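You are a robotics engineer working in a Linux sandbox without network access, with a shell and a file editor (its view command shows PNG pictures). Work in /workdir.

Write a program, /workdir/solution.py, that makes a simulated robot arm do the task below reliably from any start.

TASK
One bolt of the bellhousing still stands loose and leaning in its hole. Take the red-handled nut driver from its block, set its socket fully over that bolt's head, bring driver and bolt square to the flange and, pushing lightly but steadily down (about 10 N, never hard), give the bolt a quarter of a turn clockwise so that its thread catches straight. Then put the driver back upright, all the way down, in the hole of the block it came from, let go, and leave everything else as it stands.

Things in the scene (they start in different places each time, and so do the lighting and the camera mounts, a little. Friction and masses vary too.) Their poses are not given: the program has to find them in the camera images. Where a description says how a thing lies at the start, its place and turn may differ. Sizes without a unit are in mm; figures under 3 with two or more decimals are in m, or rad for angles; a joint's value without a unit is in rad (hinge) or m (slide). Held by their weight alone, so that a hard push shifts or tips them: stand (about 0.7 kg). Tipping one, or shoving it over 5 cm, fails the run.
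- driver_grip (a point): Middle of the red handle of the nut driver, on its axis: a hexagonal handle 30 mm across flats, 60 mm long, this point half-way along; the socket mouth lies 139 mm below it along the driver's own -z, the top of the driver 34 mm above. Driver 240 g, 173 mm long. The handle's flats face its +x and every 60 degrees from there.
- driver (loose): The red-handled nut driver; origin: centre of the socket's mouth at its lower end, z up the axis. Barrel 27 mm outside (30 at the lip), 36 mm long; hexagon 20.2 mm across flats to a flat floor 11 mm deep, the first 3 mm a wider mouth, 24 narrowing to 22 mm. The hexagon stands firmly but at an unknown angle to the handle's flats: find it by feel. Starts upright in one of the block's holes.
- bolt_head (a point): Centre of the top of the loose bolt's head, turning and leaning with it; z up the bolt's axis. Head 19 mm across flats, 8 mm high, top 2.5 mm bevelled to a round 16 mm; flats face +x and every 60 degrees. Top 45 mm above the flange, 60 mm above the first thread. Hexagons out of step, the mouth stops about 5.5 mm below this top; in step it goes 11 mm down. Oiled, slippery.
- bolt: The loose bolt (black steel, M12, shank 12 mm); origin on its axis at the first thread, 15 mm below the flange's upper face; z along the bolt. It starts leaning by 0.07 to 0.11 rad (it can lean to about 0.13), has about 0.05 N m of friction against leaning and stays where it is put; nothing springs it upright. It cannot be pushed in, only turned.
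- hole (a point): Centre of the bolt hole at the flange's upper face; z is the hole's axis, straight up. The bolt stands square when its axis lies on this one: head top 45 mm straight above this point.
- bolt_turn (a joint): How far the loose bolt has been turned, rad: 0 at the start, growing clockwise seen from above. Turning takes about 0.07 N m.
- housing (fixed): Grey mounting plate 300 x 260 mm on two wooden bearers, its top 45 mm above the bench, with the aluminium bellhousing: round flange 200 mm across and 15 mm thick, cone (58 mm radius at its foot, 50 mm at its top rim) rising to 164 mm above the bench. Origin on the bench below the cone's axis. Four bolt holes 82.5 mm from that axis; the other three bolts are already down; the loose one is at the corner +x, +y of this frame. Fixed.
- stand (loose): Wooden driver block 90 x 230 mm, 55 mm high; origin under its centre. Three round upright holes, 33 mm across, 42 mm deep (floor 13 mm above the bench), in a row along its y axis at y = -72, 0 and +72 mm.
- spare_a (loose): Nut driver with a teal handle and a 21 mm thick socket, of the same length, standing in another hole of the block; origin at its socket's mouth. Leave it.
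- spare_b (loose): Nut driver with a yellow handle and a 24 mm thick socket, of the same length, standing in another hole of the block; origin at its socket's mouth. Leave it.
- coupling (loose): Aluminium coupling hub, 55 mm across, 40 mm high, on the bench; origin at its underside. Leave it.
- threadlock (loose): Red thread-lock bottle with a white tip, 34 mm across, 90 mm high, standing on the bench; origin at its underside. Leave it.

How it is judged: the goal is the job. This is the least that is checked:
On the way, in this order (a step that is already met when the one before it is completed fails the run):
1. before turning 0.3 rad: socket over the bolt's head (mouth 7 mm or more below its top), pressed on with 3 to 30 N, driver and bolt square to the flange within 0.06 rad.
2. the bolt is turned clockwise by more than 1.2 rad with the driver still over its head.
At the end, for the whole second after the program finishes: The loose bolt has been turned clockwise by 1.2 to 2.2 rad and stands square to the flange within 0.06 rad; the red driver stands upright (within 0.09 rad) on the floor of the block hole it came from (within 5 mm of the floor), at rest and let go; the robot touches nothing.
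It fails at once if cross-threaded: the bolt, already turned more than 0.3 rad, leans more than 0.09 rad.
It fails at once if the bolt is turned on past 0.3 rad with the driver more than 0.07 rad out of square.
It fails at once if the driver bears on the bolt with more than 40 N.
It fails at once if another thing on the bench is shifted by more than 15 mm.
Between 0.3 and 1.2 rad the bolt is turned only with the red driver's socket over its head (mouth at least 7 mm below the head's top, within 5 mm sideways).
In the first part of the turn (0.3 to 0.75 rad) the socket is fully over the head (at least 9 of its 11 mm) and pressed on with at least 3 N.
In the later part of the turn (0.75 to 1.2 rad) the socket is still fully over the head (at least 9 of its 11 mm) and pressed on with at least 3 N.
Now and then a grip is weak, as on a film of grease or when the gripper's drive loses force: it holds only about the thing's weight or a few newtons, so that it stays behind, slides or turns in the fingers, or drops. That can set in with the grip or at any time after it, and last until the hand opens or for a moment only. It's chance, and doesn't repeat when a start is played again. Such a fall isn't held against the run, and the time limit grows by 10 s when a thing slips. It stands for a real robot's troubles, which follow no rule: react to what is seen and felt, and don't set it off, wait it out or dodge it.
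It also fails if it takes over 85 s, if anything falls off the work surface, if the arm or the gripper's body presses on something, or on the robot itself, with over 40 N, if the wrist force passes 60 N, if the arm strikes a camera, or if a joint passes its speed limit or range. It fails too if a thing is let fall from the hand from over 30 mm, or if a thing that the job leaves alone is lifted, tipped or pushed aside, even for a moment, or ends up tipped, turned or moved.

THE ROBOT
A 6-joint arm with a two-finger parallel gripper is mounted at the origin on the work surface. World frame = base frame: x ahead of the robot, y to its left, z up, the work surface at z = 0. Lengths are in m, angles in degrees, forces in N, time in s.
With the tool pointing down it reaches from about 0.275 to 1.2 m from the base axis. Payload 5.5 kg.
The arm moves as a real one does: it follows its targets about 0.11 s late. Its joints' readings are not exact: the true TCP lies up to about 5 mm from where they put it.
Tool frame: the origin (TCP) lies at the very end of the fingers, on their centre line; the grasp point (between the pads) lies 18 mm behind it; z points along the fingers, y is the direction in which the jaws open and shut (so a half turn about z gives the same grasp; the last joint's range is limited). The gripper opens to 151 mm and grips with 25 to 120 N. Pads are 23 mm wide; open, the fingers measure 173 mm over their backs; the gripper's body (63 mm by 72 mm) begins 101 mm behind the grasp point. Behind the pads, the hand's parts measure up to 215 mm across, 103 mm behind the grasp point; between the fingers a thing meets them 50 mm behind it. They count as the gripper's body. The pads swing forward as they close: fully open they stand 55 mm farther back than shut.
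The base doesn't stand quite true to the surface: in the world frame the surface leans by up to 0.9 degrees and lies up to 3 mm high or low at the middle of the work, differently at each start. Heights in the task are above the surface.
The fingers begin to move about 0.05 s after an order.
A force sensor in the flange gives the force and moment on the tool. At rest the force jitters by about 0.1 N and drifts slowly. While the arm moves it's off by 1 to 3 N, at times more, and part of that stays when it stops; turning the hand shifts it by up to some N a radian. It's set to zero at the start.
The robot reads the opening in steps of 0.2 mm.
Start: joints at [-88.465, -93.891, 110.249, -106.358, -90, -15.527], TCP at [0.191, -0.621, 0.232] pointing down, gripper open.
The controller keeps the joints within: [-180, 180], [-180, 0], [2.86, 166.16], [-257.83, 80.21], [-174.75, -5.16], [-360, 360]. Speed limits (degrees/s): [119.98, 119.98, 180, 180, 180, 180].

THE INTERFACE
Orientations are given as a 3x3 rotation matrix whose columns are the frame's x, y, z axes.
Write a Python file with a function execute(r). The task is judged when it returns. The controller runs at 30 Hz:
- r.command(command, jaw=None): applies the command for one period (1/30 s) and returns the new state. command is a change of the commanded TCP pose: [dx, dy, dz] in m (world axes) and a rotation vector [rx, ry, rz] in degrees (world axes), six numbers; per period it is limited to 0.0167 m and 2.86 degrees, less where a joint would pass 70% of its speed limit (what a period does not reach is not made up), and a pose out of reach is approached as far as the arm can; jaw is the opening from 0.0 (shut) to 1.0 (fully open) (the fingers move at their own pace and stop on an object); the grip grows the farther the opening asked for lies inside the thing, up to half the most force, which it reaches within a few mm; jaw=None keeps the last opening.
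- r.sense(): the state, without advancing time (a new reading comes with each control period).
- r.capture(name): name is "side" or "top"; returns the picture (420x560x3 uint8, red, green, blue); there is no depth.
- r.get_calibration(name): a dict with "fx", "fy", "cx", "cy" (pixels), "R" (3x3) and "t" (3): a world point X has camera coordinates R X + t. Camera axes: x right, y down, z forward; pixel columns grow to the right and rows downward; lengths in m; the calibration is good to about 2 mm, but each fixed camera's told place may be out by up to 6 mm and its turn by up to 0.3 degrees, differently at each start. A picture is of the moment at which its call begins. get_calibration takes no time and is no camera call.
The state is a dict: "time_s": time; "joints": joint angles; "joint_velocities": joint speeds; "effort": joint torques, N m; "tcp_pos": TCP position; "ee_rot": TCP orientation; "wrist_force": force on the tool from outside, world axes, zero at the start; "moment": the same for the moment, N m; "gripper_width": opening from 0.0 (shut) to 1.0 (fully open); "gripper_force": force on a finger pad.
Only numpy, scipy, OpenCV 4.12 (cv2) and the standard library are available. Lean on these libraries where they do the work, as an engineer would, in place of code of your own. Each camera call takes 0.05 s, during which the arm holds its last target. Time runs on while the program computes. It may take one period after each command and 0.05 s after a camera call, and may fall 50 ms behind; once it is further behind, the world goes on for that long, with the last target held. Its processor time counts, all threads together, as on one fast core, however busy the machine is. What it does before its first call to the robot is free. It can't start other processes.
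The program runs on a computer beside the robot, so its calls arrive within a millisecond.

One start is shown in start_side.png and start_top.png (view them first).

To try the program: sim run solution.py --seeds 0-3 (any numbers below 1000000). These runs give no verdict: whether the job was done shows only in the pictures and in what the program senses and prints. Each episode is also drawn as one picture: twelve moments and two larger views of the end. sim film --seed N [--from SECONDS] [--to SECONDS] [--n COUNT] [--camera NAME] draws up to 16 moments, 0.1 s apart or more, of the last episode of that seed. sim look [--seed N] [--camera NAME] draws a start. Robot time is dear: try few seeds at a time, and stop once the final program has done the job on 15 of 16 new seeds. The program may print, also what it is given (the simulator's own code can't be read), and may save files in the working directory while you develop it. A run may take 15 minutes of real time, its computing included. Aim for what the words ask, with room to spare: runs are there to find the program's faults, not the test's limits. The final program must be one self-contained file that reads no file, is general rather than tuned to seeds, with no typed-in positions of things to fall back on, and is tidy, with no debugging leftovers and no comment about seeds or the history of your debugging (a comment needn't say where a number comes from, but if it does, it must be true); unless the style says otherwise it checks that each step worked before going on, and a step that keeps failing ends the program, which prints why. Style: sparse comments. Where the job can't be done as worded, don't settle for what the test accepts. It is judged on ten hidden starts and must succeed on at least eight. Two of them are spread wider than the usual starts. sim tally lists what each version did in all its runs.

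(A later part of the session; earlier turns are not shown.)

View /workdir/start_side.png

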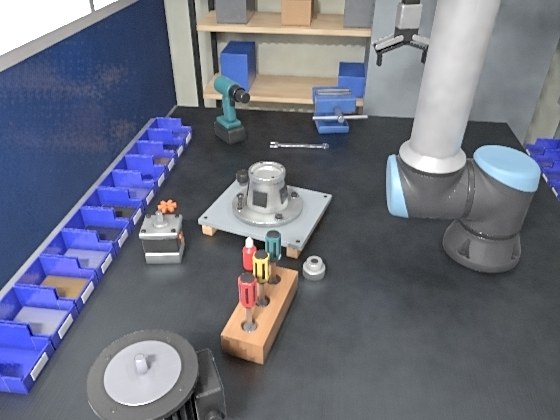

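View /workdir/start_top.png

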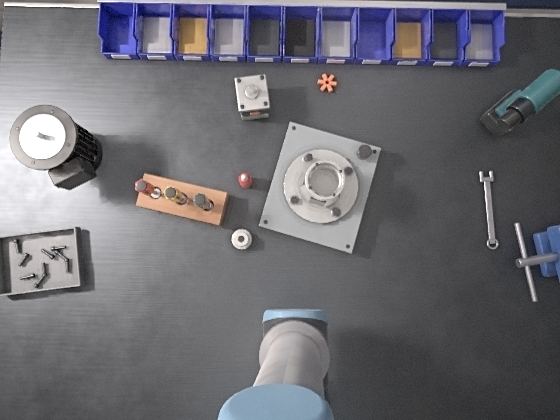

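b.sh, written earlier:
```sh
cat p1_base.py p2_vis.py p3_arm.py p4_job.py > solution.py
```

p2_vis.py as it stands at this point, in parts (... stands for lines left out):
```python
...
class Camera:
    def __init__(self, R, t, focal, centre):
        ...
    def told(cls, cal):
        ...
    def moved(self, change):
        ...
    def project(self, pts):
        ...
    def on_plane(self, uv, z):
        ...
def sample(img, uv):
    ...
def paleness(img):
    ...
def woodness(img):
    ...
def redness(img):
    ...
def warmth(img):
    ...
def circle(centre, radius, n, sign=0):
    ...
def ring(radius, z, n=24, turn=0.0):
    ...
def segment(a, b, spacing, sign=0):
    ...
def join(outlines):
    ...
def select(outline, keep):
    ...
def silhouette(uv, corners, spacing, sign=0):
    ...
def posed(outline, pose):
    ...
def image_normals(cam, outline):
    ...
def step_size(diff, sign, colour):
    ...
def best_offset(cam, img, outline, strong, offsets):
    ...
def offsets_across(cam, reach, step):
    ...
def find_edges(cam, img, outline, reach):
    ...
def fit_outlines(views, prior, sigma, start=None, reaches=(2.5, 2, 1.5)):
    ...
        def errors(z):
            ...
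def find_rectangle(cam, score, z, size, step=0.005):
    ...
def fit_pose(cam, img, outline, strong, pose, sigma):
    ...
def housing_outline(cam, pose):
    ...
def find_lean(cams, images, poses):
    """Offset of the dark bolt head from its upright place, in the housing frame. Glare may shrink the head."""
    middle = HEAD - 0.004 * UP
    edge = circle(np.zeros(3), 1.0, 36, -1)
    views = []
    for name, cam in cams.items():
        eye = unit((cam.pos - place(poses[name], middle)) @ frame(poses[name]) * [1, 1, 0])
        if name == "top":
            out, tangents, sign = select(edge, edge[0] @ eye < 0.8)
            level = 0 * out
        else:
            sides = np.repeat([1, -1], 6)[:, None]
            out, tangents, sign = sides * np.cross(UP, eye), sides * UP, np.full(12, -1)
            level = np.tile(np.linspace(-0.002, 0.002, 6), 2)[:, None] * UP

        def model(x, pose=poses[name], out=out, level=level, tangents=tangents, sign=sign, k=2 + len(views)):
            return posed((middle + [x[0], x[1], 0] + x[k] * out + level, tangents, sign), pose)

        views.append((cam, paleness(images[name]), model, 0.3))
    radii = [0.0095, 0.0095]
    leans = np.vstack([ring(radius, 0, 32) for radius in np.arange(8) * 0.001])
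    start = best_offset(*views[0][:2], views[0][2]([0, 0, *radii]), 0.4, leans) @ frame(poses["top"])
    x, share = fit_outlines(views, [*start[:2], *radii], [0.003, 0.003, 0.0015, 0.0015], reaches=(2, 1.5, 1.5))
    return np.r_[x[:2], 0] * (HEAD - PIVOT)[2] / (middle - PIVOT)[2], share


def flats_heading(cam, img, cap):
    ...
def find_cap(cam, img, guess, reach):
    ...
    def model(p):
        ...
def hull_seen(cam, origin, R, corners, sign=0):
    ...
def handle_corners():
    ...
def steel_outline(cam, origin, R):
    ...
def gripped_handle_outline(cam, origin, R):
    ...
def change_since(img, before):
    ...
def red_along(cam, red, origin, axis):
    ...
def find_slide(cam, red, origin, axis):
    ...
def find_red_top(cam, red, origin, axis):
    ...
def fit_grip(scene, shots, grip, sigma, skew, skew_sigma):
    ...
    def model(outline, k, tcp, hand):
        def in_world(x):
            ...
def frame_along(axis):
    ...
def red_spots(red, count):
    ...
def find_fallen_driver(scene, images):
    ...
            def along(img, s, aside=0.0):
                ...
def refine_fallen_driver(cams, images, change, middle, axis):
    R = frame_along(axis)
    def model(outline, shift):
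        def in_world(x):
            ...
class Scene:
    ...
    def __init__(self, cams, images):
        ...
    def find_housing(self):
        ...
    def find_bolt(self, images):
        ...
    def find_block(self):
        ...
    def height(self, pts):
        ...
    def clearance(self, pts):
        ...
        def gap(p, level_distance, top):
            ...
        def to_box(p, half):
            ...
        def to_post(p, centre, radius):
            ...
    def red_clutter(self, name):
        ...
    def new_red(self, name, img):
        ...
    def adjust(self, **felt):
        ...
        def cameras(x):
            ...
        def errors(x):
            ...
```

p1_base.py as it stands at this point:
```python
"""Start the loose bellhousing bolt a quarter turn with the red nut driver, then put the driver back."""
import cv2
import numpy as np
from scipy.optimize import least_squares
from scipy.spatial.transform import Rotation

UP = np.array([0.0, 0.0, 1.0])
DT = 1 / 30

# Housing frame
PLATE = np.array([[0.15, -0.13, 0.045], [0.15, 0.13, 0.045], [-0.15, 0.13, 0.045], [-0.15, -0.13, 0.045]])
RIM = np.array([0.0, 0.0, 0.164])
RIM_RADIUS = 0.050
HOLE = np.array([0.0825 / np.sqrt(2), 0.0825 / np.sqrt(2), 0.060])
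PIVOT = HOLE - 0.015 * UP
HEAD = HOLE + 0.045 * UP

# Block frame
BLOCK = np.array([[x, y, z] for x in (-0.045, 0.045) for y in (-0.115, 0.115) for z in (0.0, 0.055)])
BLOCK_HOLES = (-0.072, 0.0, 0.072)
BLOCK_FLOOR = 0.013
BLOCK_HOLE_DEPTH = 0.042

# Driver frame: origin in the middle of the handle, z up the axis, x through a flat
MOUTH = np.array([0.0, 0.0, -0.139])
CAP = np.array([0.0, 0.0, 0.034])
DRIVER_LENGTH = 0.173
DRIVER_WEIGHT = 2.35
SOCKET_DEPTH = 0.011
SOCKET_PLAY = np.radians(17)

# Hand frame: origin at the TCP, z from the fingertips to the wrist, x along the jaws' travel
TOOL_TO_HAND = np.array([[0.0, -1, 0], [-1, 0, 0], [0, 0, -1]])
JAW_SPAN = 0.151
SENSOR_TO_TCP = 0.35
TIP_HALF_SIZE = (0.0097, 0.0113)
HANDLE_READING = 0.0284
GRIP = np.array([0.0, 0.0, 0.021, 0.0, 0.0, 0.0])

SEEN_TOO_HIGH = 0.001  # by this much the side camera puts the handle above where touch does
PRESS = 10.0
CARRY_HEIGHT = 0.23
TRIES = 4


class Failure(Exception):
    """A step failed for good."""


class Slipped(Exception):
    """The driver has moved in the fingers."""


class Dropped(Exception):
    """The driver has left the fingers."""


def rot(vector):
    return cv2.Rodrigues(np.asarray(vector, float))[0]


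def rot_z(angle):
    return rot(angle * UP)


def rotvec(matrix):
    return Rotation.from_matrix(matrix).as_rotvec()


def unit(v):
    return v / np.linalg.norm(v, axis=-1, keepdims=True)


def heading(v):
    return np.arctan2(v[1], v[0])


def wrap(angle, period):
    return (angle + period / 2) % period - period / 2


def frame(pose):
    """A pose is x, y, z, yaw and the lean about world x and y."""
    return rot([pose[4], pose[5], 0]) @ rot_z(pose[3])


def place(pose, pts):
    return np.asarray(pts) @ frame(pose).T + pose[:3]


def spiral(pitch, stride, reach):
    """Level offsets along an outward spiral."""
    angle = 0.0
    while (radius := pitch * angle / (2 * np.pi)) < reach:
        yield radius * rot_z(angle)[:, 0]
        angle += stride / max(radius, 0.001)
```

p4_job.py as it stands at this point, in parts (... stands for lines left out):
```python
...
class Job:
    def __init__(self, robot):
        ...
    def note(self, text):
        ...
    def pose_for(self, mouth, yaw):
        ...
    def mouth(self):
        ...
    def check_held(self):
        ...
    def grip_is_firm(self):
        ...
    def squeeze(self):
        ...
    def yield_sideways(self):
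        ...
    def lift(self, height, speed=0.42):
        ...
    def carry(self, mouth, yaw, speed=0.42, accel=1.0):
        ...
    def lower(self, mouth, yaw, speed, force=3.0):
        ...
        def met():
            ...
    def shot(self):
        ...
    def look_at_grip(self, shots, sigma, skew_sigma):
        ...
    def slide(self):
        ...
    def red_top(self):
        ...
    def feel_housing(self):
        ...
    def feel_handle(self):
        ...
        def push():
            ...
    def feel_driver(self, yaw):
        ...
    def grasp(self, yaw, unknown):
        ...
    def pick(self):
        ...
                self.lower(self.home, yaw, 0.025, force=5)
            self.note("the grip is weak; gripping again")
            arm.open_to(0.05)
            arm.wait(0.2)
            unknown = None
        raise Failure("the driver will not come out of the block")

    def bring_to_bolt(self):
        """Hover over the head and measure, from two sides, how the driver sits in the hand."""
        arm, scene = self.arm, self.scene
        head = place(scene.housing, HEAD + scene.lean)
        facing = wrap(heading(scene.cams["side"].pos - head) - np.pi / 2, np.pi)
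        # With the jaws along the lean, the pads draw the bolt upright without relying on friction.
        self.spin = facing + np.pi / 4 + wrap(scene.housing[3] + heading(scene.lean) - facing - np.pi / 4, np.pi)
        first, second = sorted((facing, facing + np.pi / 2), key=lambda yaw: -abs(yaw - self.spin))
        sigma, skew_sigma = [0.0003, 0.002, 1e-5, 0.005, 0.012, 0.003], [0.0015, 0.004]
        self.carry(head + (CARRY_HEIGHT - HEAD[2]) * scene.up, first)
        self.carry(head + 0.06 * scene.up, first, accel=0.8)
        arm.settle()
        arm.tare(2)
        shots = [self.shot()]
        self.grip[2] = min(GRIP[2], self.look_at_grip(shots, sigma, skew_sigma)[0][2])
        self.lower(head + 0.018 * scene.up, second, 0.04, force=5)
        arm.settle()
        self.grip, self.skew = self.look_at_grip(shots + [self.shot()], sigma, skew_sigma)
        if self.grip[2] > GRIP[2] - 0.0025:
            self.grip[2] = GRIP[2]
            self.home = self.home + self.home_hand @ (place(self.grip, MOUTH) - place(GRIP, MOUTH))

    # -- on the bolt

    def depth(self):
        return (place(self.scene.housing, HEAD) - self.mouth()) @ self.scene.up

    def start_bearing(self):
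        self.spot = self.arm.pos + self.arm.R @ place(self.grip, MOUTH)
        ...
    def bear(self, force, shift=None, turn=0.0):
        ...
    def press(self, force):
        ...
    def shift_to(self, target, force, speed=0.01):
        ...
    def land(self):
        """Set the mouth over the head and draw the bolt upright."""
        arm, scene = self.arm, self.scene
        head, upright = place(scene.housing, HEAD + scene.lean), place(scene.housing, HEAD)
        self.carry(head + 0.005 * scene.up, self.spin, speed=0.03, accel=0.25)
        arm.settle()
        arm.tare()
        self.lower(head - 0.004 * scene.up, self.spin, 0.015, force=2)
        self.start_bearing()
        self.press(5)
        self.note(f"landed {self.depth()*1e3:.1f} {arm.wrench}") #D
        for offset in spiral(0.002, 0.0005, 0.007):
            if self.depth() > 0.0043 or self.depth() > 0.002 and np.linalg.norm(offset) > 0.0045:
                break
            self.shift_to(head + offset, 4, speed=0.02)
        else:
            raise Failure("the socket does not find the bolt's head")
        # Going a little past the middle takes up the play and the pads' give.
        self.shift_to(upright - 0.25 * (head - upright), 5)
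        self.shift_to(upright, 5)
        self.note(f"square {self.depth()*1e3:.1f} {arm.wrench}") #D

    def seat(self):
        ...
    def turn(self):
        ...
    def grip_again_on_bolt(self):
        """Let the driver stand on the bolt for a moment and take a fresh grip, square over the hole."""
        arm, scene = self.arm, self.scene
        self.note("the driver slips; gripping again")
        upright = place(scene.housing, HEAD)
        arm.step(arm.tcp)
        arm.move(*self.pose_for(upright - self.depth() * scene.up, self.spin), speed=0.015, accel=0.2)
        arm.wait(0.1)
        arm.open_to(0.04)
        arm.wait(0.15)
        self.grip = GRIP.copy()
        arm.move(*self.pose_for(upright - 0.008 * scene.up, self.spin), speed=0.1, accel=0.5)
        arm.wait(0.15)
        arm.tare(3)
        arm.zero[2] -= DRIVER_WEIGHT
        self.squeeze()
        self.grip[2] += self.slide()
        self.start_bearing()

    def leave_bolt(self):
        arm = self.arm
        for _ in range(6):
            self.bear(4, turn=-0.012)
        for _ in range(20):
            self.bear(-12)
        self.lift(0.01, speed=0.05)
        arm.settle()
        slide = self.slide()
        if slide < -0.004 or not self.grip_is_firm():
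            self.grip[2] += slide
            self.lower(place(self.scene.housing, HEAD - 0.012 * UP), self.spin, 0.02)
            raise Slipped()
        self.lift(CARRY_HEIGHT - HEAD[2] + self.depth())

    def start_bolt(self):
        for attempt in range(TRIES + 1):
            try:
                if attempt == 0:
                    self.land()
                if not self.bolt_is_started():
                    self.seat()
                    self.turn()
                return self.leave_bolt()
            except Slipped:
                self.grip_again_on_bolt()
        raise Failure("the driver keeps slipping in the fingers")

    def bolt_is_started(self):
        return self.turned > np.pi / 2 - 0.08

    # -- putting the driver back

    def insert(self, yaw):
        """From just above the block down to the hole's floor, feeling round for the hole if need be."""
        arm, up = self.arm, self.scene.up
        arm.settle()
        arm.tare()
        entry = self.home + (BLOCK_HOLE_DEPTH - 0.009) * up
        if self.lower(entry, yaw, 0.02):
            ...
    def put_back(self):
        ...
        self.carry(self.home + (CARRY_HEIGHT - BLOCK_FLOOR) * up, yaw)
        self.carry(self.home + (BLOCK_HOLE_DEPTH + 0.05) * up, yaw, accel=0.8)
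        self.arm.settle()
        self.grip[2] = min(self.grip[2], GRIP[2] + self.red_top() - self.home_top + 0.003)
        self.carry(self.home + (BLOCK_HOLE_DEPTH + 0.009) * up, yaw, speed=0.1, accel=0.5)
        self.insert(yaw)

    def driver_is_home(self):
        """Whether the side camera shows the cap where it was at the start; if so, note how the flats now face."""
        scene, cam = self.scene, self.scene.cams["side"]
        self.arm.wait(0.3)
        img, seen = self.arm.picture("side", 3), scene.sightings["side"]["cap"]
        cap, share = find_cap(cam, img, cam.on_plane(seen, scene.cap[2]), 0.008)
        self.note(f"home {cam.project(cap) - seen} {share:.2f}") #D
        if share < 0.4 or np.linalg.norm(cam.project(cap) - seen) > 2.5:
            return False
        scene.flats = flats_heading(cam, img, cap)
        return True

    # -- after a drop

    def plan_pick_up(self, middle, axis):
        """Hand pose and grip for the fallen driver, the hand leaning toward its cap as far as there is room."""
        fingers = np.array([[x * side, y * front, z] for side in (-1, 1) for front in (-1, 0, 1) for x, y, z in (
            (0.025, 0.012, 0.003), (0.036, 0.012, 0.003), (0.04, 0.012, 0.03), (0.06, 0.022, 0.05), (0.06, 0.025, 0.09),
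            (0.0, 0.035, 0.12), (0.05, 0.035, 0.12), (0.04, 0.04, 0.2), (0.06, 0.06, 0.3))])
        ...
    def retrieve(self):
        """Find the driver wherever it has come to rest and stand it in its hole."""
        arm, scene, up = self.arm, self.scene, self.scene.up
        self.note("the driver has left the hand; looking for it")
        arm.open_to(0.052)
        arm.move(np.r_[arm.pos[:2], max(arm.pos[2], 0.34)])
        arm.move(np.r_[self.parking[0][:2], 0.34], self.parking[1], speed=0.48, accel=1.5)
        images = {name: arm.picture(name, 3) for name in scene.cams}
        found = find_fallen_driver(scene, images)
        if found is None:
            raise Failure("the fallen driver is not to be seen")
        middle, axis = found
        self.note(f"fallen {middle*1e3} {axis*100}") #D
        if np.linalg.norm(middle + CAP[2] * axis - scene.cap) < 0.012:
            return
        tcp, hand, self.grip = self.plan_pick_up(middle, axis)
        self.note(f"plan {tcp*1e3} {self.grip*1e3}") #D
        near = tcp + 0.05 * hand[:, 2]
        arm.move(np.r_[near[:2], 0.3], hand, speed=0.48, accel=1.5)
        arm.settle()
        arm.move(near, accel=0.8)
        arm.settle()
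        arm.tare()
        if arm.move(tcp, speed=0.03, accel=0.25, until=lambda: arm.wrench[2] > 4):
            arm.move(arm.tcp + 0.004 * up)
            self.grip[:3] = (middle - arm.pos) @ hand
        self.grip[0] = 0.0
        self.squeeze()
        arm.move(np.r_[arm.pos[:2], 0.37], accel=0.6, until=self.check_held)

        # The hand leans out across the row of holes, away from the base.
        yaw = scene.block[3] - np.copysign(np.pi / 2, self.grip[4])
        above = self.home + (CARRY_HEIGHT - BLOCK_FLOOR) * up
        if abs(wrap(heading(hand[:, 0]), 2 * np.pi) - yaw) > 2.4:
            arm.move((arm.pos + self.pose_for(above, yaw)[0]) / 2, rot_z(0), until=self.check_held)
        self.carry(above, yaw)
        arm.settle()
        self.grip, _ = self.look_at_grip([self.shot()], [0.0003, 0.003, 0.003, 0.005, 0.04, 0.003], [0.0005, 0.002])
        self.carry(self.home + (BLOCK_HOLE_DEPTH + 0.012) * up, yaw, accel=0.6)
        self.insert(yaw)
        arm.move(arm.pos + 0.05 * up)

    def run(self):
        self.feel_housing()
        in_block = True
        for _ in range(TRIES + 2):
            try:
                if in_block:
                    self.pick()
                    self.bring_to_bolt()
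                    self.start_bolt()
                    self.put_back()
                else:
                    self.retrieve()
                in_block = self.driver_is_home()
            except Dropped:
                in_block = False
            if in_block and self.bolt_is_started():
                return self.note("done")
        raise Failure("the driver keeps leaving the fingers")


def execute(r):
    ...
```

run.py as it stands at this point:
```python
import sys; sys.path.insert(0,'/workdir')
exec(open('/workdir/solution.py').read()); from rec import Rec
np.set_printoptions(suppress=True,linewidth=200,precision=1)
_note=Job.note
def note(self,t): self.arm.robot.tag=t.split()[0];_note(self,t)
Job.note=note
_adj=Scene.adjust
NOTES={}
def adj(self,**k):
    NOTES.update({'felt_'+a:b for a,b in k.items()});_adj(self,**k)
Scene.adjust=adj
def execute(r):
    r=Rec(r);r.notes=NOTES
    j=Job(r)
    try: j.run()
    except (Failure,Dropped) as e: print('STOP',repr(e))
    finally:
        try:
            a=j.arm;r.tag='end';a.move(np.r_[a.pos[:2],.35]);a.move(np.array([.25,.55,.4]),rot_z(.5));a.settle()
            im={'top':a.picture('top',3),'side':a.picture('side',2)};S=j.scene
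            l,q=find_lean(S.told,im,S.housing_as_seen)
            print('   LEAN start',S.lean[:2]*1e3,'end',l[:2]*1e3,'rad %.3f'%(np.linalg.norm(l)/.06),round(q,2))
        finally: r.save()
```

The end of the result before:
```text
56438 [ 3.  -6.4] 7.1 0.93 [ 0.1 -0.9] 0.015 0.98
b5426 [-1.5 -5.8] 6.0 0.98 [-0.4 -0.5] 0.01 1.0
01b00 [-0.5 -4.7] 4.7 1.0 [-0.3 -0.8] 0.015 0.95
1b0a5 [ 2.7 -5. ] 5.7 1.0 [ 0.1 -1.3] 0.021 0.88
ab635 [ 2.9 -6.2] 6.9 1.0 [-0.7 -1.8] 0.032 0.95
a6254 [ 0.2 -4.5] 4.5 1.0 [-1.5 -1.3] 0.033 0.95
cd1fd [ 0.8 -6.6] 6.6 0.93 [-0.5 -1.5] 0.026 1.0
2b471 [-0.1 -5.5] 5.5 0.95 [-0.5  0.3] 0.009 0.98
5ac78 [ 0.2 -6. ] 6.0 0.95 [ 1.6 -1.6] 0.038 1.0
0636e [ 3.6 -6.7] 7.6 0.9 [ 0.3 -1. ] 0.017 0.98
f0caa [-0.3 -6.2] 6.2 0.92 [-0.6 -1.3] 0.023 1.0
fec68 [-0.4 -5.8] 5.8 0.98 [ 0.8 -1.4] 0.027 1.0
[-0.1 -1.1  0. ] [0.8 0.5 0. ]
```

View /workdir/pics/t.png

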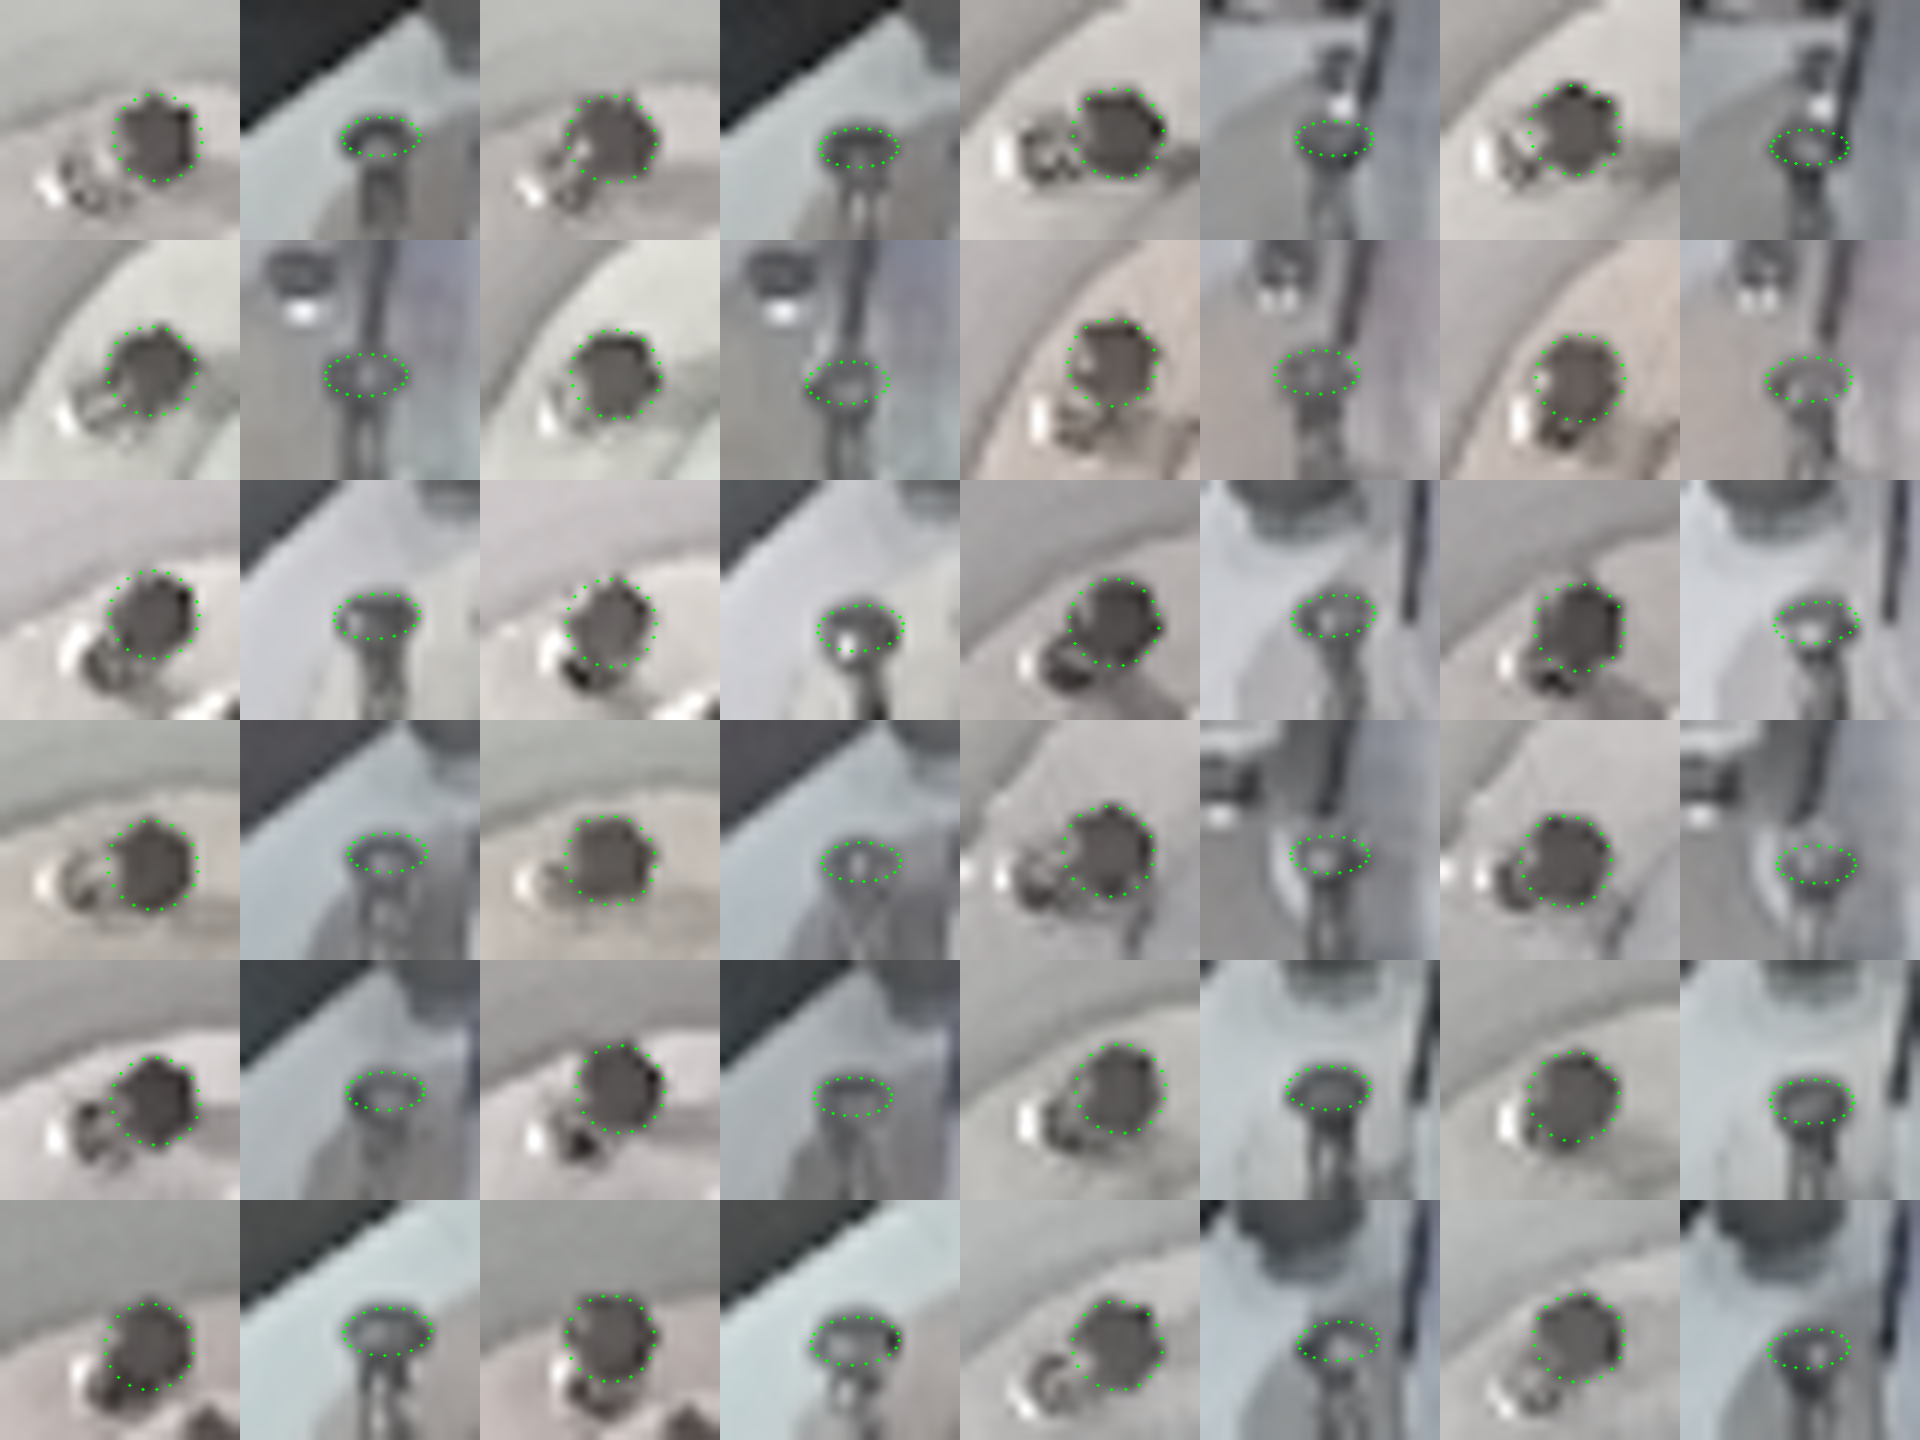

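```bash
cd /workdir; python3 - <<'E'
s=open('p2_vis.py').read()
s=s.replace("middle = HEAD - 0.004 * UP","middle = HEAD - 0.001 * UP").replace("np.linspace(-0.002, 0.002, 6)","np.linspace(-0.005, -0.001, 6)").replace("np.r_[x[:2], 0] * (HEAD - PIVOT)[2] / (middle - PIVOT)[2], share","np.r_[x[:2], 0], share")
open('p2_vis.py','w').write(s)
s=open('p1_base.py').read().replace("PIVOT = HOLE - 0.015 * UP\n","");open('p1_base.py','w').write(s)
s=open('p4_job.py').read()
a=s.index('    def driver_is_home');b=s.index('    # -- after a drop')
s=s[:a]+'''    def driver_is_home(self):
        """Whether the side camera shows the cap where it was at the start. Also notes how the flats now face."""
        scene, cam = self.scene, self.scene.cams["side"]
        self.arm.wait(0.3)
        img, seen = self.arm.picture("side", 3), scene.sightings["side"]["cap"]
        cap, share = find_cap(cam, img, cam.on_plane(seen, scene.cap[2]), 0.008)
        self.note(f"home {cam.project(cap) - seen} {share:.2f}") #D
        scene.flats = flats_heading(cam, img, cap)
        red = sample(redness(img), cam.project(cap + ring(0.012, -0.02, 12))).mean()
        return share > 0.35 and red > 0.1 and np.linalg.norm(cam.project(cap) - seen) < 3.5

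'''+s[b:]
s=s.replace('''and stand it in its hole."""''','''and stand it in its hole. True if it stands there now."""''')
s=s.replace('''< 0.012:
            return
''','''< 0.012:
            self.driver_is_home()
            return True
''').replace('''        arm.move(arm.pos + 0.05 * up)

''','''        arm.move(arm.pos + 0.05 * up)
        return self.driver_is_home()

''').replace('''                else:
                    self.retrieve()
                in_block = self.driver_is_home()
''','''                    in_block = self.driver_is_home()
                else:
                    in_block = self.retrieve()
''').replace('''        middle, axis = found
''','''        middle, axis = found
        scene.find_bolt(images)
''')
open('p4_job.py','w').write(s)
s=open('run.py').read()
s=s.replace("def execute(r):\n    r=Rec(r);r.notes=NOTES\n",'''import json
class Inj(Rec):
    """Test fixture: loosens the jaws. scenario = [method, delay s, pad force N, duration s, hide]"""
    def __init__(s,r):
        Rec.__init__(s,r);s.scn=json.load(open('/workdir/scn.json')).get(s.name);s.t0=None;s.on=False;s.done=False;print('SCN',s.scn)
        if s.scn:
            f=getattr(Job,s.scn[0])
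            def g(self,*a,**k):
                if s.t0 is None: s.t0=r.sense()['time_s']+s.scn[1]
                return f(self,*a,**k)
            setattr(Job,s.scn[0],g)
    def command(s,c,jaw=None):
        st=s.r.sense()
        if s.t0 is not None and not s.done and not s.on and st['time_s']>=s.t0 and jaw==0 and st['gripper_force']>30:
            s.on=True;s.t0=st['time_s'];s.w=.0296 if s.scn[2]>0 else .036;s.w0=st['gripper_width'];print('%5.1f   >>> loosened'%s.t0)
        if s.on and (jaw*.151>.033 or st['time_s']>s.t0+s.scn[3]): s.on=False;s.done=True
        if s.on:
            if s.scn[2]>0 and st['time_s']>s.t0+.12: s.w+=np.clip(1.0e-5*(st['gripper_force']-s.scn[2]),-4e-5,1e-4)
            jaw=s.w/.151
        st=Rec.command(s,c,jaw)
        if s.on and s.scn[4]: st=dict(st,gripper_force=60.,gripper_width=s.w0)
        return st
def execute(r):
    r=Inj(r);r.notes=NOTES
''')
open('inj.py','w').write(s)
E
echo '{"5ac78":["land",0,2.5,99,1],"cd1fd":["turn",1.8,2.5,99,1],"2b471":["seat",0.6,2.5,99,0],"0636e":["lift",0,0.7,99,1]}' > scn.json
sh b.sh; sim run inj.py --seeds 10,11,13,14 | grep -v -e close -e 'drawn'
```

```text
seed 10: ran (51.48 s, 0.42 s of it while the program computed)
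  peaks (forces smoothed over 0.04 s; joint_speed as a share of its limit): {'wrist_N': 19.93, 'joint_speed': 0.43}
  printed:
    LOG 5ac78
    SCN ['land', 0, 2.5, 99, 1]
      9.8 s  housing felt [ 0.8 -7.   3.5]
     15.8 s  cap [1.1 2.  4.4]
     18.8 s  width 28.5
     19.1 s  redtop 31
     19.9 s  redtop 31
     23.6 s  look [ 0.   0.4 20.3  0.2  2.7 -1. ] [-0.9  1.6] 0.76
     25.5 s  look [ 0.1  2.2 21.3  0.1  2.4 -1.1] [-0.8  1.9] 0.80
     25.5   >>> loosened
     30.0 s  the driver slips; gripping again
     31.9 s  look [-0.   0.3 18.1 -0.5  0.8 -0.5] [ 0.8 -0.1] 0.92
     32.0 s  hex 0.0
     32.6 s  look [-0.   0.3 18.5 -0.6  0.9 -0.4] [ 0.7 -0.9] 0.92
     32.6 s  socket 10.8 mm over the head
     37.1 s  play 16.0 step 0.034 depth 10.8
     37.1 s  bolt turned by 90 degrees
     38.6 s  look [-0.  -0.2 19.4 -0.1 -0.7  0.4] [ 0.1 -2.8] 0.89
     42.0 s  redtop 27
     43.8 s  feeling for the block's hole
     46.2 s  down [ 1.4 -0.1  0. ] [-1.6 -0.7  7.2 -0.2  0.8  0. ]
     47.6 s  home [0.7 0.1] 0.84
     47.6 s  done
       LEAN start [-0.3 -5.2] end [-2.5 -0. ] rad 0.041 1.0
seed 11: ran (52.74 s, 0.41 s of it while the program computed)
  peaks (forces smoothed over 0.04 s; joint_speed as a share of its limit): {'wrist_N': 20.67, 'joint_speed': 0.48}
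  printed:
    LOG cd1fd
    SCN ['turn', 1.8, 2.5, 99, 1]
     10.1 s  housing felt [-1.3 -5.7 -0.8]
     16.4 s  cap [5.5 3.4 4.4]
     19.3 s  width 28.5
     19.6 s  redtop 26
     20.5 s  redtop 27
     24.6 s  look [ 0.  -0.3 22.5  0.3 -4.5 -1.4] [-0.1  2.5] 0.63
     26.5 s  look [ 0.   1.4 21.2  0.2  2.1 -1.6] [-0.   2.3] 0.72
     29.7 s  landed 10.4 [ 0.1  1.   5.5  0.5 -0.3  0. ]
     30.6 s  square 10.6 [-0.3 -0.1  5.  -0.2  0.2  0. ]
     30.7 s  hex 0.0
     31.3 s  look [ 0.   1.3 21.5 -0.1  2.8 -1.4] [ 0.2 -2.2] 0.71
     31.3 s  socket 10.8 mm over the head
     33.1   >>> loosened
     37.1 s  look [ 0.   1.1 25.3  0.8  3.  -1.8] [1.2 7.4] 0.82
     37.1 s  the driver slips; gripping again
     38.5 s  look [-0.  -0.1 18.5  0.6  0.5  0.7] [0.4 1.1] 0.81
     40.0 s  look [ 0.  -0.1 18.2 -0.7  0.4  0.9] [ 0.2 -0.7] 0.86
     43.9 s  redtop 22
     47.6 s  down [-0.2 -0.1  0.7] [-0.9  0.2  5.2 -0.1  0.3 -0. ]
     49.0 s  home [-0.2  0.1] 0.81
     49.0 s  done
       LEAN start [-0.  -5.8] end [-0.7 -0.4] rad 0.014 0.98
seed 13: ran (53.93 s, 0.26 s of it while the program computed)
  peaks (forces smoothed over 0.04 s; joint_speed as a share of its limit): {'wrist_N': 18.7, 'joint_speed': 0.45}
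  printed:
    LOG 0636e
    SCN ['lift', 0, 0.7, 99, 1]
     10.2 s  housing felt [-0.5 -7.3 -1. ]
     15.8 s  cap [0.3 0.1 4.6]
     19.2 s  width 28.5
     19.5 s  redtop 30
     19.6   >>> loosened
     20.3 s  redtop 5
     21.5 s  the grip is weak; gripping again
     23.3 s  width 28.5
     23.6 s  redtop 30
     24.5 s  redtop 30
     28.0 s  look [-0.  -0.6 17.4 -1.3 -8.8  2.9] [-0.  -5.1] 0.73
     29.9 s  look [ 0.1  3.4 21.9 -1.3 -3.7  2.8] [ 0.2 -4.9] 0.76
     32.0 s  landed 4.6 [ 0.3  1.2  5.   0.6  0.1 -0. ]
     33.1 s  square 5.3 [ 1.2 -0.5  5.9 -0.2 -0.5  0. ]
     35.5 s  hex 28.3
     36.1 s  look [ 0.1  3.3 21.3 -0.9 -2.8  2.6] [  0.1 -10. ] 0.81
     36.1 s  socket 10.6 mm over the head
     40.3 s  play 8.6 step 0.034 depth 10.7
     40.3 s  bolt turned by 90 degrees
     41.8 s  look [ 0.1  3.3 22.5 -1.2 -2.5  3. ] [ 0.3 -2.8] 0.79
     45.1 s  redtop 30
     48.9 s  down [-0.1 -0.  -0. ] [-1.6 -0.1  7.3 -0.1  0.8  0. ]
     50.3 s  home [ 1.4 -0.1] 0.74
     50.3 s  done
       LEAN start [ 3.1 -6. ] end [-0.9 -0.8] rad 0.020 1.0
seed 14: ran (54.01 s, 0.51 s of it while the program computed)
  peaks (forces smoothed over 0.04 s; joint_speed as a share of its limit): {'wrist_N': 19.02, 'joint_speed': 0.45}
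  printed:
    LOG 2b471
    SCN ['seat', 0.6, 2.5, 99, 0]
     10.2 s  housing felt [ -1.7 -10.4   0.1]
     16.5 s  cap [4.3 1.3 3.3]
     19.4 s  width 28.5
     19.7 s  redtop 25
     20.6 s  redtop 28
     24.4 s  look [ 0.   0.1 19.7  0.2 -6.1 -1.3] [-0.3  2.3] 0.69
     26.3 s  look [ 0.   1.7 21.1  0.1 -0.4 -1.6] [-0.2  1.9] 0.74
     28.2 s  landed 4.0 [ 0.5 -0.6  4.7 -0.4 -0.4  0. ]
     29.5 s  square 5.5 [ 0.8 -1.2  6.3 -0.6 -0.6  0. ]
     30.1   >>> loosened
     30.2 s  the driver slips; gripping again
     31.6 s  look [-0.   0.5 23.5  0.2 -1.   0.9] [1.8 9.1] 0.76
     34.7 s  hex 39.5
     35.2 s  look [-0.   0.1 23.5  1.1  0.2  0. ] [0.9 1.3] 0.79
     35.2 s  socket 10.8 mm over the head
     39.7 s  play 14.3 step 0.050 depth 10.8
     39.7 s  bolt turned by 90 degrees
     41.2 s  look [ 0.   0.  23.2 -0.5  0.3  1. ] [-0.7 -1.2] 0.69
     44.7 s  redtop 27
     48.4 s  down [-0.   0.   0.3] [-1.   0.3  6.5  0.   0.5  0. ]
     49.8 s  home [-0.   0.5] 0.79
     49.8 s  done
       LEAN start [-0.2 -4.3] end [-0.4  1.2] rad 0.021 0.98
4 run
```

```bash
cd /workdir; python3 - <<'E'
s=open('p4_job.py').read()
a=s.index('    def bring_to_bolt');b=s.index('    # -- on the bolt')
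s=s[:a]+'''    def measure_grip(self, clear):
        """Hover over the head and see, from two sides, how the driver sits in the hand.

        It first passes over the bolt at the height `clear`. False if it has slid down since it was gripped."""
        arm, scene = self.arm, self.scene
        head, gripped_at = place(scene.housing, HEAD + scene.lean), self.grip[2]
        facing = wrap(heading(scene.cams["side"].pos - head) - np.pi / 2, np.pi)
        # With the jaws along the lean, the pads draw the bolt upright without relying on friction.
        self.spin = facing + np.pi / 4 + wrap(scene.housing[3] + heading(scene.lean) - facing - np.pi / 4, np.pi)
        first, second = sorted((facing, facing + np.pi / 2), key=lambda yaw: -abs(yaw - self.spin))
        sigma, skew_sigma = [0.0003, 0.002, 1e-5, 0.005, 0.012, 0.003], [0.0015, 0.004]
        self.carry(head + (clear - HEAD[2]) * scene.up, first)
        self.carry(head + 0.06 * scene.up, first, accel=0.8)
        arm.settle()
        arm.tare(2)
        shots = [self.shot()]
        self.grip[2] = min(gripped_at, self.look_at_grip(shots, sigma, skew_sigma)[0][2])
        self.lower(head + 0.018 * scene.up, second, 0.04, force=5)
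        arm.settle()
        self.grip, self.skew = self.look_at_grip(shots + [self.shot()], sigma, skew_sigma)
        if self.grip[2] < gripped_at - 0.0025:
            return False
        self.grip[2] = gripped_at
        return True

    def bring_to_bolt(self):
        if self.measure_grip(CARRY_HEIGHT):
            self.home = self.home + self.home_hand @ (place(self.grip, MOUTH) - place(GRIP, MOUTH))

'''+s[b:]
s=s.replace('''        self.grip[2] += self.slide()
        self.start_bearing()
''','''        self.grip, _ = self.look_at_grip([self.shot()], [0.0003, 0.002, 1e-5, 0.005, 0.012, 0.003], [0.0004, 0.002])
        self.start_bearing()
''')
s=s.replace('''        self.lift(CARRY_HEIGHT - HEAD[2] + self.depth())

''','\n')
a=s.index('    def start_bolt');b=s.index('    def bolt_is_started')
s=s[:a]+'''    def start_bolt(self):
        for attempt in range(TRIES + 1):
            try:
                if attempt and self.turned < 0.1:
                    self.leave_bolt()
                    self.scene.lean = np.zeros(3)
                    self.measure_grip(HEAD[2] + 0.06)
                if not attempt or self.turned < 0.1:
                    self.land()
                if not self.bolt_is_started():
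                    self.shift_to(place(self.scene.housing, HEAD), 5)
                    self.seat()
                    self.turn()
                self.leave_bolt()
                return self.lift(CARRY_HEIGHT - HEAD[2] + self.depth())
            except Slipped:
                self.grip_again_on_bolt()
        raise Failure("the driver keeps slipping in the fingers")

'''+s[b:]
s=s.replace('''        self.shift_to(upright, 5)
        self.note(f"square''','''        self.note(f"square''')
open('p4_job.py','w').write(s)
E
echo '{"5ac78":["bring_to_bolt",0.75,0,0.4,0],"cd1fd":["put_back",0.9,0,0.4,0],"2b471":["bring_to_bolt",2.6,0,0.4,0],"0636e":["lift",1.45,0,0.4,0]}' > scn.json
sh b.sh; sim run inj.py --seeds 10,11,13,14 | grep -v -e close -e redtop
```

```text
seed 10: ran (75.07 s, 0.55 s of it while the program computed)
  peaks (forces smoothed over 0.04 s; joint_speed as a share of its limit): {'wrist_N': 19.93, 'joint_speed': 0.54}
  printed:
    LOG 5ac78
    SCN ['bring_to_bolt', 0.75, 0, 0.4, 0]
      9.8 s  housing felt [ 0.8 -7.   3.5]
     15.8 s  cap [1.1 2.  4.4]
     18.8 s  width 28.5
     21.8   >>> loosened
     22.4 s  the driver has left the hand; looking for it
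     24.1 s  fallen [738.2 -53.   15.6] [ 76.4 -64.5   0.3]
     24.1 s  plan [736.3 -51.4   7.9] [   0.    -0.     8.     0.  1253.7    0. ]
     34.8 s  look [  -0.    -4.8    5.3    0.2 1255.6    0.7] [ 0.1 -0.1] 0.90
     38.7 s  down [-1.4  0.3  2.7] [ 0.4 -0.4  5.2 -0.7  1.9  0.1]
     40.5 s  home [-0.3 -0.6] 0.89
     44.8 s  width 28.5
     49.6 s  look [ 0.   0.2 21.7  0.3 -0.7 -0.6] [-1.1  0.9] 0.76
     51.5 s  look [ 0.   0.2 21.1  0.3 -3.6 -0.7] [-1.1  1.1] 0.82
     54.0 s  landed 6.5 [-1.2 -0.1  4.6 -0.1  0.7 -0. ]
     54.7 s  square 5.8 [-2.2 -1.5  8.  -0.8  1.1  0. ]
     56.2 s  hex 8.2
     56.8 s  look [ 0.   0.3 22.6  0.6 -3.1 -1.1] [-1. -0.] 0.81
     56.8 s  socket 10.8 mm over the head
     61.1 s  play 8.6 step 0.034 depth 10.8
     61.1 s  bolt turned by 90 degrees
     62.6 s  look [-0.  -0.  22.1  0.3 -2.7 -0.4] [0.6 4.3] 0.88
     69.7 s  down [ 0.   0.4 -0. ] [-1.3 -0.7  7.9 -0.2  0.8  0. ]
     71.1 s  home [-0.2 -0.6] 0.89
     71.1 s  done
       LEAN start [-0.2 -5.3] end [ 0.6 -1.2] rad 0.023 1.0
seed 11: ran (67.45 s, 0.45 s of it while the program computed)
  peaks (forces smoothed over 0.04 s; joint_speed as a share of its limit): {'wrist_N': 20.67, 'joint_speed': 0.62}
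  printed:
    LOG cd1fd
    SCN ['put_back', 0.9, 0, 0.4, 0]
     10.0 s  housing felt [-1.3 -5.7 -0.8]
     16.3 s  cap [5.5 3.4 4.4]
     19.3 s  width 28.5
     24.5 s  look [-0.  -0.3 22.5  0.3 -4.5 -1.5] [-0.   2.6] 0.63
     26.4 s  look [ 0.   1.4 21.3  0.3  2.3 -1.6] [0.  2.4] 0.71
     29.6 s  landed 10.4 [ 0.1  0.8  5.9  0.6 -0.2  0. ]
     30.3 s  square 10.6 [-1.1 -1.   4.5 -0.5  0.3 -0. ]
     30.6 s  hex 0.0
     31.2 s  look [ 0.   1.4 21.4 -0.1  2.9 -1.7] [ 0.2 -0.4] 0.73
     31.2 s  socket 10.8 mm over the head
     35.4 s  play 7.4 step 0.034 depth 10.8
     35.4 s  bolt turned by 91 degrees
     36.9 s  look [ 0.   1.3 22.  -0.6  2.2 -0.5] [ 0.2 -3.1] 0.78
     38.6   >>> loosened
     39.2 s  the driver has left the hand; looking for it
     41.7 s  fallen [579.1 320.7  19.4] [16.2 98.6  3.6]
     41.7 s  plan [579.  319.9  11.4] [    0.      0.      8.      0.  -1429.9     0. ]
     52.5 s  look [   -0.      6.4    -1.      0.5 -1501.5    -0.8] [0.1 2.8] 0.80
     54.5 s  feeling for the block's hole
     61.4 s  down [-3.4 -6.5  4.7] [ 0.2  0.5  5.7  1.   1.9 -0.1]
     63.2 s  home [-0.9  0.5] 0.76
     63.2 s  done
       LEAN start [-0.8 -0.5] end [-1.1 -0.7] rad 0.022 1.0
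seed 13: ran (31.29 s, 0.68 s of it while the program computed)
  peaks (forces smoothed over 0.04 s; joint_speed as a share of its limit): {'wrist_N': 18.7, 'joint_speed': 0.7}
  printed:
    LOG 0636e
    SCN ['lift', 1.45, 0, 0.4, 0]
     10.4 s  housing felt [-0.5 -7.3 -1. ]
     16.0 s  cap [0.3 0.1 4.6]
     19.4 s  width 28.5
     21.2   >>> loosened
     21.8 s  the driver has left the hand; looking for it
     24.1 s  fallen [380.9 128.6  29.5] [-23.8 -84.4 -48.1]
    STOP Failure('the fallen driver lies where the fingers cannot reach it')
       LEAN start [ 3.1 -6.1] end [ 3.1 -6. ] rad 0.113 0.88
seed 14: ran (79.83 s, 0.51 s of it while the program computed)
  peaks (forces smoothed over 0.04 s; joint_speed as a share of its limit): {'wrist_N': 19.01, 'joint_speed': 0.7}
  printed:
    LOG 2b471
    SCN ['bring_to_bolt', 2.6, 0, 0.4, 0]
     10.2 s  housing felt [ -1.7 -10.4   0.1]
     16.4 s  cap [4.3 1.3 3.3]
     19.4 s  width 28.5
     24.3   >>> loosened
     24.4 s  look [ 0.   0.1 19.8  0.2 -5.6 -1.2] [-0.3  2. ] 0.68
     24.9 s  the driver has left the hand; looking for it
     26.8 s  fallen [504.2  27.   19.3] [-68.4  72.9   1. ]
     26.8 s  plan [507.8  23.1  13.4] [   0.    -0.     8.     0.  -827.8    0. ]
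     38.2 s  look [  -0.     3.8    3.6    0.2 -833.7   -1.2] [0.2 0.3] 0.76
     40.3 s  feeling for the block's hole
     42.6 s  down [-1.3 -0.1  1.5] [0.4 0.  7.  0.6 2.  0. ]
     44.4 s  home [-1.3 -0.2] 0.74
     49.0 s  width 28.5
     53.9 s  look [-0.  -0.  19.6 -0.2 -5.9 -0.3] [0.3 0.6] 0.59
     55.8 s  look [-0.   1.1 20.9 -0.2  4.5 -0.8] [0.3 0.3] 0.65
     58.6 s  landed 6.2 [ 1.3 -0.3  4.1 -0.3 -0.6 -0. ]
     59.2 s  square 5.7 [ 2.  -1.3  7.4 -0.7 -1.   0. ]
     60.7 s  hex 7.4
     61.3 s  look [-0.   1.  21.1 -0.4  5.6 -1.3] [-0.1 -7.3] 0.79
     61.3 s  socket 10.8 mm over the head
     65.5 s  play 7.4 step 0.045 depth 10.9
     65.5 s  bolt turned by 91 degrees
     67.0 s  look [-0.   1.2 20.2  3.2  4.  -2.5] [ 0.7 11.5] 0.58
     74.3 s  down [-0.3 -0.1  0.1] [-0.8 -0.1  4.2  0.   0.3 -0. ]
     75.7 s  home [-1.1  0.1] 0.74
     75.7 s  done
       LEAN start [ 0.5 -5. ] end [-0.3  1.5] rad 0.025 0.95
seed 10 drawn, picture: /workdir/pics/film_56_10.png
seed 11 drawn, picture: /workdir/pics/film_56_11.png
seed 13 drawn, picture: /workdir/pics/film_56_13.png
seed 14 drawn, picture: /workdir/pics/film_56_14.png
4 run
```

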